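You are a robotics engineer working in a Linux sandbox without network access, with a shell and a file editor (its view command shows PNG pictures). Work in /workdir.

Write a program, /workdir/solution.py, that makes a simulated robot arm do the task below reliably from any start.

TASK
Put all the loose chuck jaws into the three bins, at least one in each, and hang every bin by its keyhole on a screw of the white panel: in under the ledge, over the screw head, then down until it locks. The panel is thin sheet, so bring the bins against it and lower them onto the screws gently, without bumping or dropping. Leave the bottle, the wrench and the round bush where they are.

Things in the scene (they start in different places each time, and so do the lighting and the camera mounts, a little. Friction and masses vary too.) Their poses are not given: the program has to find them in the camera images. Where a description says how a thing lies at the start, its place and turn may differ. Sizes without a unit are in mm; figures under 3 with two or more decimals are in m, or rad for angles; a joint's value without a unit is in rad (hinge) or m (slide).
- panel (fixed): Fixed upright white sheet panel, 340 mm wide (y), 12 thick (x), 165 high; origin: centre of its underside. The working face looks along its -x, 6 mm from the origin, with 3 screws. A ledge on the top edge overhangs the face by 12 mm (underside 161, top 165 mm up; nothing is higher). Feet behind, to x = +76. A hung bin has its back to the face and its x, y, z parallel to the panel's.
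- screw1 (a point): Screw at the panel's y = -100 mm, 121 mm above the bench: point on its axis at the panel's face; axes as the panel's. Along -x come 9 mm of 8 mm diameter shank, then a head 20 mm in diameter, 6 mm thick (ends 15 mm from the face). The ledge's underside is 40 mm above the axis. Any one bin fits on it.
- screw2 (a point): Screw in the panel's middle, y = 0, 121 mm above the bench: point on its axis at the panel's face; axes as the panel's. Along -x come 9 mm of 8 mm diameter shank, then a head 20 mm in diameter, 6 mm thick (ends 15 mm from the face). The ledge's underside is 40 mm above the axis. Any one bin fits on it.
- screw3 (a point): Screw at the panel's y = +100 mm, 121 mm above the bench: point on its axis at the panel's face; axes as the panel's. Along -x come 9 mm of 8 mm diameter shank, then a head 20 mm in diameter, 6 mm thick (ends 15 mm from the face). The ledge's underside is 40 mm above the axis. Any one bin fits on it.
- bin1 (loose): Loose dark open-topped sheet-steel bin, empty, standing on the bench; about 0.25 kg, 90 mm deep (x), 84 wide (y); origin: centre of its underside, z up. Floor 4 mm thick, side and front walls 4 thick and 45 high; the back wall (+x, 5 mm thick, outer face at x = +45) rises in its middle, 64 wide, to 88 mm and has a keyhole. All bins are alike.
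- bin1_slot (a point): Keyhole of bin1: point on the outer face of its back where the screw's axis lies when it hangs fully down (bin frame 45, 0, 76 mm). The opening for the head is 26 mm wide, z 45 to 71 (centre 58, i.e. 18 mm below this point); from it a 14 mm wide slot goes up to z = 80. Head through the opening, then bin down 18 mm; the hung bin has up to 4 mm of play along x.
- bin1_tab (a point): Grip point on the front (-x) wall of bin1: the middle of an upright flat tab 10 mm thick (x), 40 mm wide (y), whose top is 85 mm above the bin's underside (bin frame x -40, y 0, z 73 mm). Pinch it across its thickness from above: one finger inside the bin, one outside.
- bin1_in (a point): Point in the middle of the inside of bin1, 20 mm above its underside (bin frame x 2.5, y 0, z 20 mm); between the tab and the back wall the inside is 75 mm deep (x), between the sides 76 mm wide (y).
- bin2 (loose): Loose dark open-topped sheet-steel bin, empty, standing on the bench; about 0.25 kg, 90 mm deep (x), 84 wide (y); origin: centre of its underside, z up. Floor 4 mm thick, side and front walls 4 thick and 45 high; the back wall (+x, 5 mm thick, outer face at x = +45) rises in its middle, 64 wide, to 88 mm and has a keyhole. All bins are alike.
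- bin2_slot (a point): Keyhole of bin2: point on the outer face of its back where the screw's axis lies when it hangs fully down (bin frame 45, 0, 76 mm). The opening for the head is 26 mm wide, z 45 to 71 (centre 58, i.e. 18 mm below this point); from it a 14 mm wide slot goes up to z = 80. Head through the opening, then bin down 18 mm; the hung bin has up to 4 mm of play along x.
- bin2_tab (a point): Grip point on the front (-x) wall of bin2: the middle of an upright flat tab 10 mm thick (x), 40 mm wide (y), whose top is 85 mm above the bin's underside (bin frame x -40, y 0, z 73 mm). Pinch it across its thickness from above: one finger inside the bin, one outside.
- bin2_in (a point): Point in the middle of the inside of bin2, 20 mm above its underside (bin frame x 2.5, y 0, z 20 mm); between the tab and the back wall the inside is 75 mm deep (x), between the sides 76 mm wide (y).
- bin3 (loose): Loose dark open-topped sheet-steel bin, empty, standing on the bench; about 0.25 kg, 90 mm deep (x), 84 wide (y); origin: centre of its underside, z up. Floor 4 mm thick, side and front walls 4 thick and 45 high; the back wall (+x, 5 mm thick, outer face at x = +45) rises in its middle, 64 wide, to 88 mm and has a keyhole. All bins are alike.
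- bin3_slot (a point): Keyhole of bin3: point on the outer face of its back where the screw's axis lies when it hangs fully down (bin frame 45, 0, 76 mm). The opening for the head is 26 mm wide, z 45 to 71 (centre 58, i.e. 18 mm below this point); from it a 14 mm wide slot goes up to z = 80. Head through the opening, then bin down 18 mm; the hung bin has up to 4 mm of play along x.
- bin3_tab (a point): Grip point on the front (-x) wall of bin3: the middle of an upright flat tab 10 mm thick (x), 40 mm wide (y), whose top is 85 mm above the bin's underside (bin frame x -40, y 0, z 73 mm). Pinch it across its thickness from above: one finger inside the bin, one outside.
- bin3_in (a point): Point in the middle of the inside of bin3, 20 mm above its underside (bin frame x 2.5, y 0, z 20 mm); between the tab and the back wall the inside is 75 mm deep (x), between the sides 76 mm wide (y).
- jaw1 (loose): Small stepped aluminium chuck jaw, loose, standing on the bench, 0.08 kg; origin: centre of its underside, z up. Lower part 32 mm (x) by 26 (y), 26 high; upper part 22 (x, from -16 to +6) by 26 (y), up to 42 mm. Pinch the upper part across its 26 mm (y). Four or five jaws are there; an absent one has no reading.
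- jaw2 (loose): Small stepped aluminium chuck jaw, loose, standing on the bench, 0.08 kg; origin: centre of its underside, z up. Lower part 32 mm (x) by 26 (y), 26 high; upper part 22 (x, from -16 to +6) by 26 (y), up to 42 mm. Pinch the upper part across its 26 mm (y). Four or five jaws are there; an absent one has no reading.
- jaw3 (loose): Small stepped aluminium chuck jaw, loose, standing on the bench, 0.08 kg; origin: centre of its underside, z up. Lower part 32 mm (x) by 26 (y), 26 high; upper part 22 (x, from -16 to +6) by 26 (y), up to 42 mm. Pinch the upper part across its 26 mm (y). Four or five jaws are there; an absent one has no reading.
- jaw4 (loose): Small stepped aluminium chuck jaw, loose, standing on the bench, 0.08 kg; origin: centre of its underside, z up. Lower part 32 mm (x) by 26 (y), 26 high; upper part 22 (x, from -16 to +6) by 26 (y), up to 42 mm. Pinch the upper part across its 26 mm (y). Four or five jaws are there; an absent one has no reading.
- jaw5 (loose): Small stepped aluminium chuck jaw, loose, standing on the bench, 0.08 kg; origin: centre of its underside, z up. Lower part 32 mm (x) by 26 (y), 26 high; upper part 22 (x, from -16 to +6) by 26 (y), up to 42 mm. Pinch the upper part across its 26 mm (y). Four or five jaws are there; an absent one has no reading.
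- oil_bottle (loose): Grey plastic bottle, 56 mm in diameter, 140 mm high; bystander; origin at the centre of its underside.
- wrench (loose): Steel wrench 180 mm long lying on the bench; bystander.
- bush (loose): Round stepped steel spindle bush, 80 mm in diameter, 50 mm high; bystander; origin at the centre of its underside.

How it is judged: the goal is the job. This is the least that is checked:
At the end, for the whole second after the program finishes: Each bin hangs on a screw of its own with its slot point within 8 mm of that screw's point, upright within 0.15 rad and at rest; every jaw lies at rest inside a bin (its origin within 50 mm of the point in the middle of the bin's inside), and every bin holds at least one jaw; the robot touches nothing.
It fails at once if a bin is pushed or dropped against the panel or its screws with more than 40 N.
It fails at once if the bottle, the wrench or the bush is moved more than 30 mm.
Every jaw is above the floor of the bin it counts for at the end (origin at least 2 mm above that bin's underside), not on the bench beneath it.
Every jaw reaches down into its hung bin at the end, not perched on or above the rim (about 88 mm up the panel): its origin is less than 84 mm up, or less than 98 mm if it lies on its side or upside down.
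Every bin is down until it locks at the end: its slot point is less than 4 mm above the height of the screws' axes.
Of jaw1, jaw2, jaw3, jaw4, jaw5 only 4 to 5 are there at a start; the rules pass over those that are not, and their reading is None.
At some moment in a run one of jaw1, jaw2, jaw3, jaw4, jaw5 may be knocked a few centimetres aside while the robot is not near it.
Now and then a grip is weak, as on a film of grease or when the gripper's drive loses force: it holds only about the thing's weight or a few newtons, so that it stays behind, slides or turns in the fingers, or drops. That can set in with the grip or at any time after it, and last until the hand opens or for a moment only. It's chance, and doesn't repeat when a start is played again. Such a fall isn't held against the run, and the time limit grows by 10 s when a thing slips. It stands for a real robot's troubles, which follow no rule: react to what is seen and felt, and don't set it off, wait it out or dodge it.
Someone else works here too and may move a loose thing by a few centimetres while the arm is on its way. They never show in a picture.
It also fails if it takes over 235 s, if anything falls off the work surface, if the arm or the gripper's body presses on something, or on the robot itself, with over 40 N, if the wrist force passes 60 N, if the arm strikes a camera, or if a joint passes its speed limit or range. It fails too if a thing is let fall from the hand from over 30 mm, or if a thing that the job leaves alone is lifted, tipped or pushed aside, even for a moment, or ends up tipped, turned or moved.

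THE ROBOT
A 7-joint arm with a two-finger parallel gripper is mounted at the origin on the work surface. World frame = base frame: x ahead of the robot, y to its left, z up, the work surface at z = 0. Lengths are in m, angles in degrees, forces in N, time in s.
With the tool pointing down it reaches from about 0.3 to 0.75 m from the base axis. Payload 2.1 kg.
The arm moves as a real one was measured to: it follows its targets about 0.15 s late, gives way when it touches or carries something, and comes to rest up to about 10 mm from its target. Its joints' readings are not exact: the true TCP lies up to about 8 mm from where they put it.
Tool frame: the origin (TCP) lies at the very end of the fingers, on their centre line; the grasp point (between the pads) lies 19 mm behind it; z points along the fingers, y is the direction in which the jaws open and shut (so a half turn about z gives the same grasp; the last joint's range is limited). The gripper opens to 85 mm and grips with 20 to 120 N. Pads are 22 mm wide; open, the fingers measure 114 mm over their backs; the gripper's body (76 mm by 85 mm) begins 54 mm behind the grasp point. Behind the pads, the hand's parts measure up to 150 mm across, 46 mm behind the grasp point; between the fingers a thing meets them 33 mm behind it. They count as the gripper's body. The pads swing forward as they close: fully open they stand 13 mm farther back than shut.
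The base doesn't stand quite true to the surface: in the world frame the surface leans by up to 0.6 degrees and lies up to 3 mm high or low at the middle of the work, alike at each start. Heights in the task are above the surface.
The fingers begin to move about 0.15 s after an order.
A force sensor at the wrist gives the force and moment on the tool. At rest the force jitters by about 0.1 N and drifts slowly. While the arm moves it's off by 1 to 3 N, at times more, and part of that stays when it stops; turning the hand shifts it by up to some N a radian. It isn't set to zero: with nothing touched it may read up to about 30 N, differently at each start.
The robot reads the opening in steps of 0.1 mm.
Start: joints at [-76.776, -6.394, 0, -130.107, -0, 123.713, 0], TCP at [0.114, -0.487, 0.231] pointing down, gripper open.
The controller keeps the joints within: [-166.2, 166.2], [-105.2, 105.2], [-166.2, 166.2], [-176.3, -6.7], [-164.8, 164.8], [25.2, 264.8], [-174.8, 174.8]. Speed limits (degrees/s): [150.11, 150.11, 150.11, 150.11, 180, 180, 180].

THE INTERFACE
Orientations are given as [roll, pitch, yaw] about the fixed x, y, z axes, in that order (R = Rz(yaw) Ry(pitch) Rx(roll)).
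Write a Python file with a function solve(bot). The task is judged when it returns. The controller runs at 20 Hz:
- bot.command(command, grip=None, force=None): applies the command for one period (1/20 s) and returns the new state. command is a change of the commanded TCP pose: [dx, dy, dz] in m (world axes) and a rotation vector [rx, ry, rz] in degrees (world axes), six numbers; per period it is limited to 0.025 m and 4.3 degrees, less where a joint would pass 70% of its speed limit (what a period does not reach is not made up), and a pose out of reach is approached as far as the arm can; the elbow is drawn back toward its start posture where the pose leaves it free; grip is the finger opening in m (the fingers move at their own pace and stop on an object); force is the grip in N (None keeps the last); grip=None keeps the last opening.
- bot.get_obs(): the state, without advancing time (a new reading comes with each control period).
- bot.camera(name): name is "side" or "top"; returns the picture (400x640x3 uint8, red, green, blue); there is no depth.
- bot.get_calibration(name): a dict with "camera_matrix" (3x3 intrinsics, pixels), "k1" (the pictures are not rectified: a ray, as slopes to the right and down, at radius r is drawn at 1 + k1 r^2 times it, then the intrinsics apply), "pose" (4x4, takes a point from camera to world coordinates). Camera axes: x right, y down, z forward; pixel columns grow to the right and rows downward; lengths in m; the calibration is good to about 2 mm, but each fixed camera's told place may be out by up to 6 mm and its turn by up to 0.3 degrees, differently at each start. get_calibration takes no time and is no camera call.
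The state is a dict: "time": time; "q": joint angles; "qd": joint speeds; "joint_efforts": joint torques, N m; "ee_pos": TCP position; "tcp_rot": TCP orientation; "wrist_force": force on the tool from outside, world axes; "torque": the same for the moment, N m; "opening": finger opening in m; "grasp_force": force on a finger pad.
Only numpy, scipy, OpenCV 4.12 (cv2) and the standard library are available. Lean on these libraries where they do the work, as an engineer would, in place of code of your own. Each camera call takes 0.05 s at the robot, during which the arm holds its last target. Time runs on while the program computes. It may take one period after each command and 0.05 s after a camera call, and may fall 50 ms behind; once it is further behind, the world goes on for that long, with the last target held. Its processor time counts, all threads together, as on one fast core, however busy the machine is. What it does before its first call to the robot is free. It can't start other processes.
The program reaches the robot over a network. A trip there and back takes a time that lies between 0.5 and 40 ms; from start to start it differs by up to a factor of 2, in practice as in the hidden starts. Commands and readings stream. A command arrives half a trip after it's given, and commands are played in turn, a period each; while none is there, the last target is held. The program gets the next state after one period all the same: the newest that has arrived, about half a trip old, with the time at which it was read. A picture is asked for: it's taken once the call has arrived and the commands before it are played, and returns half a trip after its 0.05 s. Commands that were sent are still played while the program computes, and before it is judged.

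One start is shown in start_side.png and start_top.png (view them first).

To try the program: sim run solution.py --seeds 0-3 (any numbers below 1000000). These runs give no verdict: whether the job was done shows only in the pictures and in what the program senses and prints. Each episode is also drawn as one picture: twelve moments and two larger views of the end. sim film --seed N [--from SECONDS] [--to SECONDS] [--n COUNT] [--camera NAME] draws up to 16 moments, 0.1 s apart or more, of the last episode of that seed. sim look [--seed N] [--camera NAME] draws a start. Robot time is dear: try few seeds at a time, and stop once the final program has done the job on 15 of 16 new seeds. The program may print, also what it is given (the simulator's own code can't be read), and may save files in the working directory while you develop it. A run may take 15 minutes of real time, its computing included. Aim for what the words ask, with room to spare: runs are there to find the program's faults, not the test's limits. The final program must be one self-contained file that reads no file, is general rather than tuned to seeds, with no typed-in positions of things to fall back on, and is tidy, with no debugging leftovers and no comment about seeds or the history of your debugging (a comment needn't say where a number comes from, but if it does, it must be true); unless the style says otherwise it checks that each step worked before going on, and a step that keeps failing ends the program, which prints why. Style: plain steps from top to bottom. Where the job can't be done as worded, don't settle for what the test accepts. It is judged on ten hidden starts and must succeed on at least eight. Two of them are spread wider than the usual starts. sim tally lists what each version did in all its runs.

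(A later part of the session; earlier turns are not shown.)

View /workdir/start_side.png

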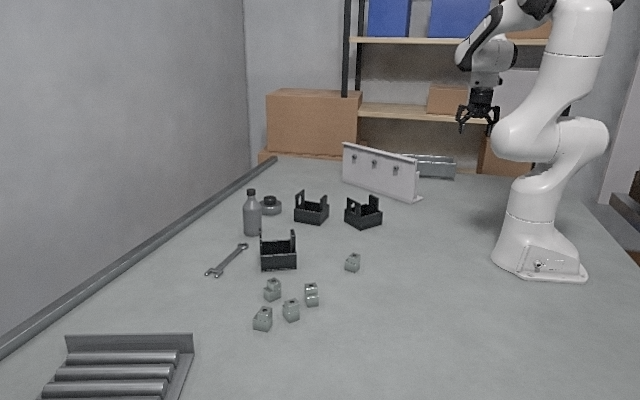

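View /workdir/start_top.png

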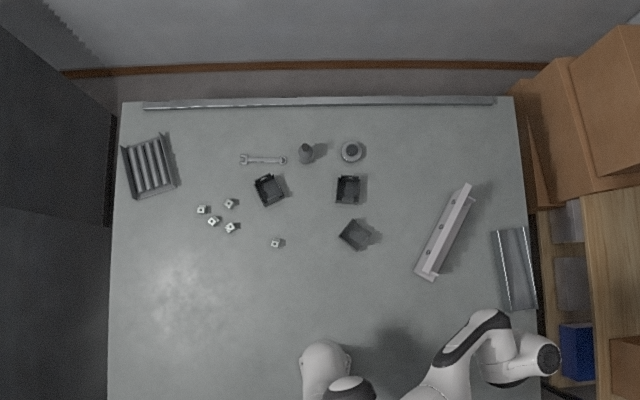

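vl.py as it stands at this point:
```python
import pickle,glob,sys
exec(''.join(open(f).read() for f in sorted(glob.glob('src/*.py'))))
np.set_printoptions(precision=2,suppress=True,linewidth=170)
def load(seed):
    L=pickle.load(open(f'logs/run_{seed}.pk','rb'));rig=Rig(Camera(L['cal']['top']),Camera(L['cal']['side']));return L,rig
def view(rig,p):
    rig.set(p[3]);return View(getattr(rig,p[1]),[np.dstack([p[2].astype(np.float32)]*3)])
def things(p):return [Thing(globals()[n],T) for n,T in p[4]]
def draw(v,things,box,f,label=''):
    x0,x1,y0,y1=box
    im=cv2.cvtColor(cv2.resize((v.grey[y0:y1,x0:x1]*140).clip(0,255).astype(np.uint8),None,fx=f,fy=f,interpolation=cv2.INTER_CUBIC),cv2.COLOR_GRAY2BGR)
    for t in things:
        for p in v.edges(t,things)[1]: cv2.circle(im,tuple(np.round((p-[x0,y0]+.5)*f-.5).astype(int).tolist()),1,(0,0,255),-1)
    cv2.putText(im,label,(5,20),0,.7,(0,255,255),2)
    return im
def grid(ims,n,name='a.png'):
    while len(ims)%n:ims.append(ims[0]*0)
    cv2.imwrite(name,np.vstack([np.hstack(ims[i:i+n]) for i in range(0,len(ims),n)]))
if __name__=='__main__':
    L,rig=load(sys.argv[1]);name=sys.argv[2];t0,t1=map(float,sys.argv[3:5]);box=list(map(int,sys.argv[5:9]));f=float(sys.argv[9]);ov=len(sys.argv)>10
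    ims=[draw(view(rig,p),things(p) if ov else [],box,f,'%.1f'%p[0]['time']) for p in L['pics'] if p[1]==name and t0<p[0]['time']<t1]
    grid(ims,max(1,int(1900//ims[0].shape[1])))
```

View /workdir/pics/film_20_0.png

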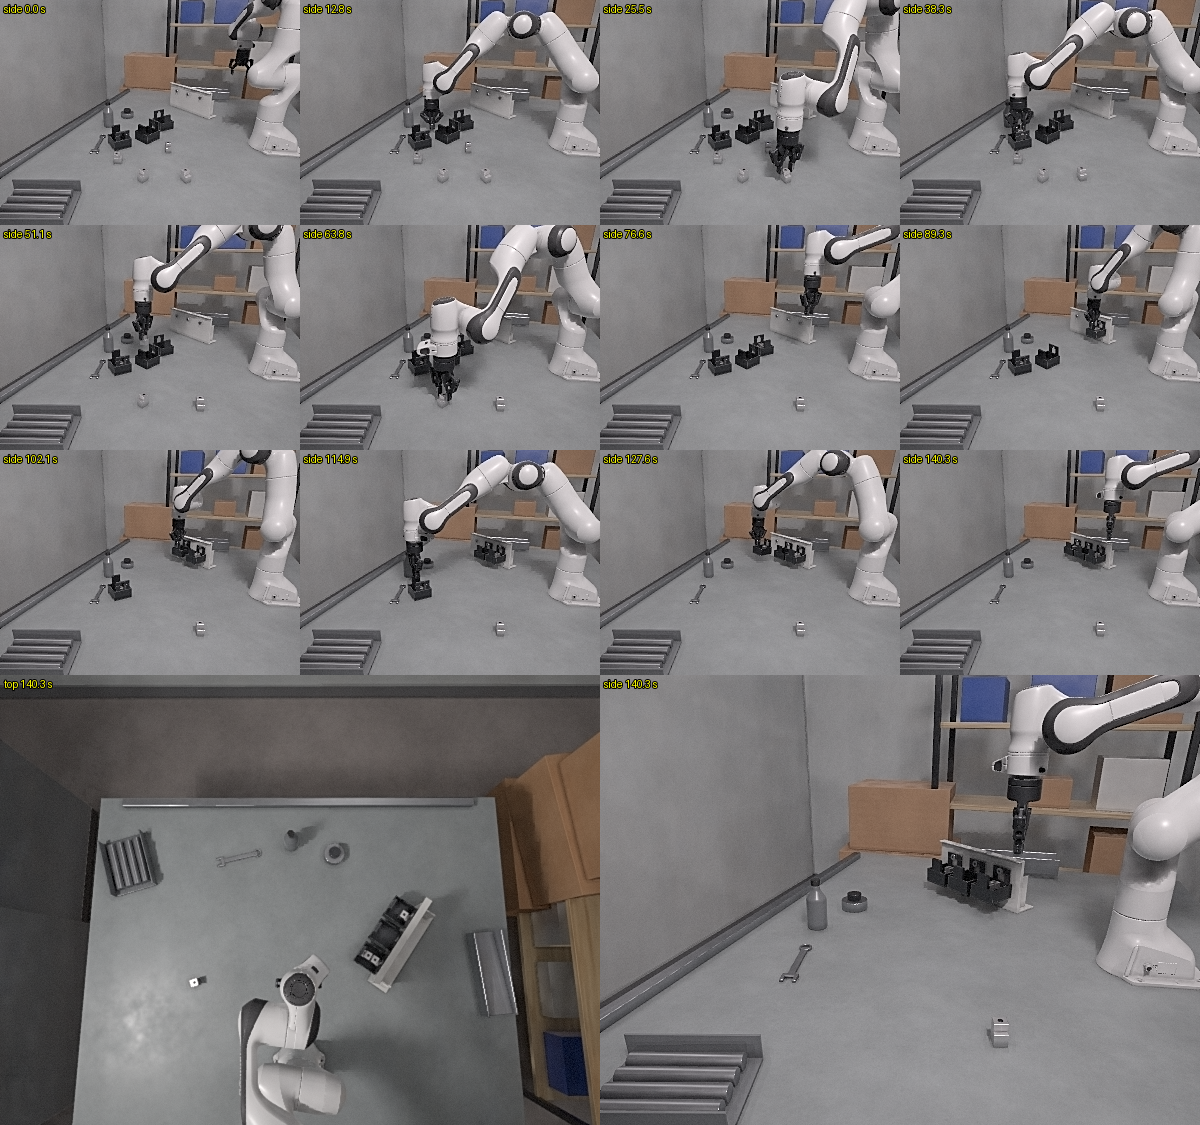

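```bash
cd /workdir; cat > cal.py <<'E'
from vl import *
import types
def run(seed,dz,verbose=False):
    global SHUT_FINGERS
    import vl
    vl.SHUT_FINGERS[1:]=[(FINGER_LINK, pose(yaw=yaw) @ twist([0, 0.0290, -dz*MM, 42.5 * DEG, 0, 0])) for yaw in (0, np.pi)]
    L,rig=load(seed);P=L['pics']
    views=[view(rig,P[0]),view(rig,P[1])]
    n=len(L['shots']);shots=[(view(rig,p),p[0]['q']*DEG) for p in P[2:2+n]]
    if verbose:print([difference(rig.tcp(a),rig.tcp(b))[:3]*1e3 for (_,a),b in zip(shots,L['shots'])])
    th=things(P[2]);lm=[t for t in th if t.shape is not BOTTLE];rig.touches=L['touches']
    for reach in (3,1.5,1.5):
        rig.finger_shots=[(q,rig.match_fingers(v,q,th)) for v,q in shots];rig.adjust(views,lm,reach)
    er=rig.errors.copy();out=[]
    if verbose:
        print(er)
        ims=[]
        for v,q in shots:
            T=rig.tcp(q);u=rig.side.project(T[:3,3]).astype(int);ims.append(draw(v,[Thing(s,T@X) for s,X in SHUT_FINGERS],(u[0]-35,u[0]+35,u[1]-45,u[1]+10),8))
        grid(ims,3,f'c{seed}.png')
    for t,q in L['releases']:
        p=next((p for p in P if p[1]=='top' and p[0]['time']>t),None)
        if p is None:continue
        top=view(rig,p);rig.set(er);T=rig.tcp(q)
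        h=top.camera.at_height(top.dark_spot(top.camera.project(apply(T,[.001,0,-.0195])),2.5)[0],.0465)[0]
        out.append([*T[:2,1],(h-T[:3,3])[:2]@T[:2,1]*1e3])
    out=np.array(out)
    if verbose:print(out.T)
    A=np.vstack([out[:,:2],np.eye(2)*.15]);return np.linalg.lstsq(A,np.r_[out[:,2],0,0],rcond=None)[0]
if __name__=='__main__':
  for s in sys.argv[1:]:print(s,run(s,47.4,True),run(s,49))
E
python3 cal.py 0 3; python3 -c "
import cv2,numpy as np;cv2.imwrite('a.png',np.vstack([cv2.imread('c0.png'),cv2.imread('c3.png')]))"
```

View /workdir/a.png

```text
[array([-0.33,  0.27,  0.11]), array([-0.17, -0.55,  0.04]), array([-0.1 , -0.32,  0.02])]
[ 0.22  0.31 -0.65 -0.88  0.13 -0.22 -0.05 -0.73 -1.51  0.78 -0.01  1.56 -0.05 -0.17 -0.6  -0.2   1.61 -0.22 -1.    0.16  0.04  0.01]
[[-0.7  -0.69 -0.69]
 [-0.71 -0.72 -0.72]
 [-1.39 -0.03 -0.14]]
0 [ 0.9  -0.15] [ 0.13 -1.17]
[array([-0.84,  0.23,  0.77]), array([-0.35, -0.07,  0.06]), array([-0.17, -0.55,  0.24])]
[-0.2   0.03 -0.73  0.15 -0.99  0.36  0.27 -0.4   0.29 -1.12 -0.58  0.77 -0.28 -0.05 -0.43 -0.22  1.43 -0.31 -0.62  0.03  0.15  0.04]
[[-0.92 -0.92  0.03  0.03  0.92]
 [-0.38 -0.39 -1.   -1.   -0.39]
 [-4.85 -0.82 -3.53 -3.61 -1.32]]
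3 [1.04 3.85] [-0.62  0.19]
```

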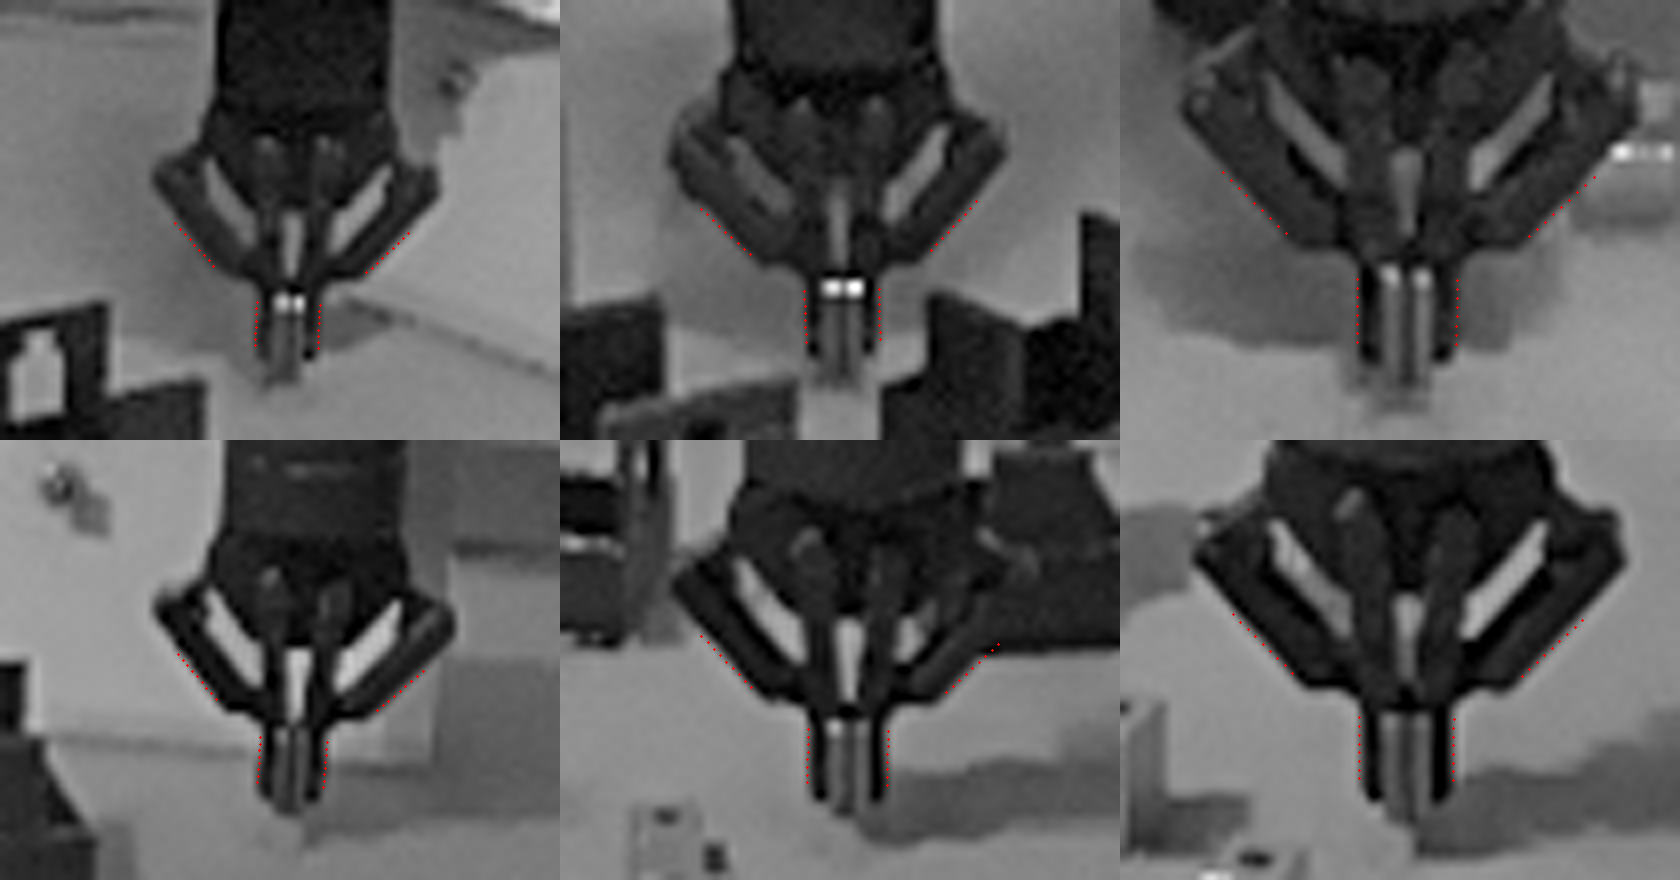

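```bash
cd /workdir; cat > v3.py <<'E'
from vl import *
L,rig=load(0);ims=[]
for p in [p for p in L['pics'] if p[1]=='top'][:5]:
    v=view(rig,p);v.grey*=.6;ims.append(draw(v,[],(200,230,256,286),12));v=view(rig,p)
    u=np.round(rig.top.project([.325,.378,.042])).astype(int)
    if len(ims) in(2,3):print(v.grey[u[1]-6:u[1]+7,u[0]-6:u[0]+7])
grid(ims,5)
E
python3 v3.py
```

View /workdir/a.png

```text
[[1.22 1.21 1.2  1.19 1.17 1.19 1.19 1.19 1.17 1.16 1.17 1.18 1.16]
 [1.2  1.2  1.17 1.17 1.15 1.15 1.14 1.13 1.11 1.09 1.1  1.05 1.  ]
 [1.2  1.19 1.14 1.12 1.11 1.22 1.12 1.   0.93 0.92 0.84 0.72 0.68]
 [1.17 1.12 1.09 1.09 1.39 1.82 1.66 1.06 0.75 0.69 0.56 0.52 0.62]
 [1.15 1.09 1.08 1.38 1.89 2.02 2.02 1.69 0.99 0.67 0.57 0.52 0.58]
 [1.12 1.1  1.39 1.87 2.02 2.02 2.02 2.02 1.68 0.99 0.64 0.54 0.56]
 [1.13 1.39 1.95 2.02 2.02 1.66 1.61 1.99 2.02 1.73 0.94 0.63 0.61]
 [1.08 1.41 2.02 2.02 1.99 1.2  0.99 1.91 2.02 2.02 1.37 0.79 0.67]
 [1.12 1.63 2.02 2.02 2.02 1.74 1.55 2.02 2.02 2.02 1.31 0.72 0.62]
 [1.15 1.7  1.99 2.02 2.02 2.02 2.01 2.02 2.02 1.57 0.79 0.58 0.62]
 [1.1  1.37 1.76 1.96 2.   2.02 2.02 2.01 1.58 0.91 0.62 0.65 0.71]
 [1.1  1.07 1.31 1.73 1.96 2.02 2.01 1.59 0.93 0.71 0.85 0.84 0.85]
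 [1.15 1.07 1.03 1.32 1.76 1.97 1.8  1.04 0.76 0.95 1.07 1.02 1.  ]]
[[1.2  1.19 1.16 1.13 1.16 1.44 1.7  1.96 2.02 2.02 1.39 0.6  0.41]
 [1.18 1.16 1.13 1.13 1.67 1.93 2.02 1.95 1.92 2.02 1.9  1.14 0.48]
 [1.19 1.16 1.08 1.21 1.94 2.02 2.02 1.51 1.34 1.77 2.02 1.74 0.82]
 [1.2  1.16 1.11 1.51 1.89 2.02 2.02 1.37 0.88 1.52 2.02 2.02 1.38]
 [1.19 1.16 1.13 1.52 1.86 1.88 2.02 1.89 1.55 1.86 2.02 2.02 1.55]
 [1.19 1.17 1.11 1.17 1.68 1.76 2.02 2.02 2.01 2.02 2.02 1.76 1.14]
 [1.19 1.17 1.15 1.09 1.32 1.73 1.97 2.02 2.02 1.91 1.56 0.94 0.75]
 [1.2  1.18 1.19 1.11 1.11 1.6  2.01 2.02 1.9  1.36 0.87 0.76 0.81]
 [1.21 1.18 1.19 1.14 1.05 1.31 1.92 1.81 1.28 0.84 0.84 0.96 0.99]
 [1.21 1.2  1.19 1.19 1.11 1.13 1.49 1.39 0.98 0.92 1.05 1.09 1.11]
 [1.23 1.21 1.21 1.2  1.17 1.13 1.16 1.13 1.08 1.1  1.13 1.13 1.15]
 [1.23 1.23 1.21 1.21 1.21 1.16 1.15 1.17 1.19 1.18 1.14 1.15 1.16]
 [1.22 1.23 1.22 1.19 1.21 1.21 1.19 1.2  1.19 1.2  1.17 1.17 1.17]]
```

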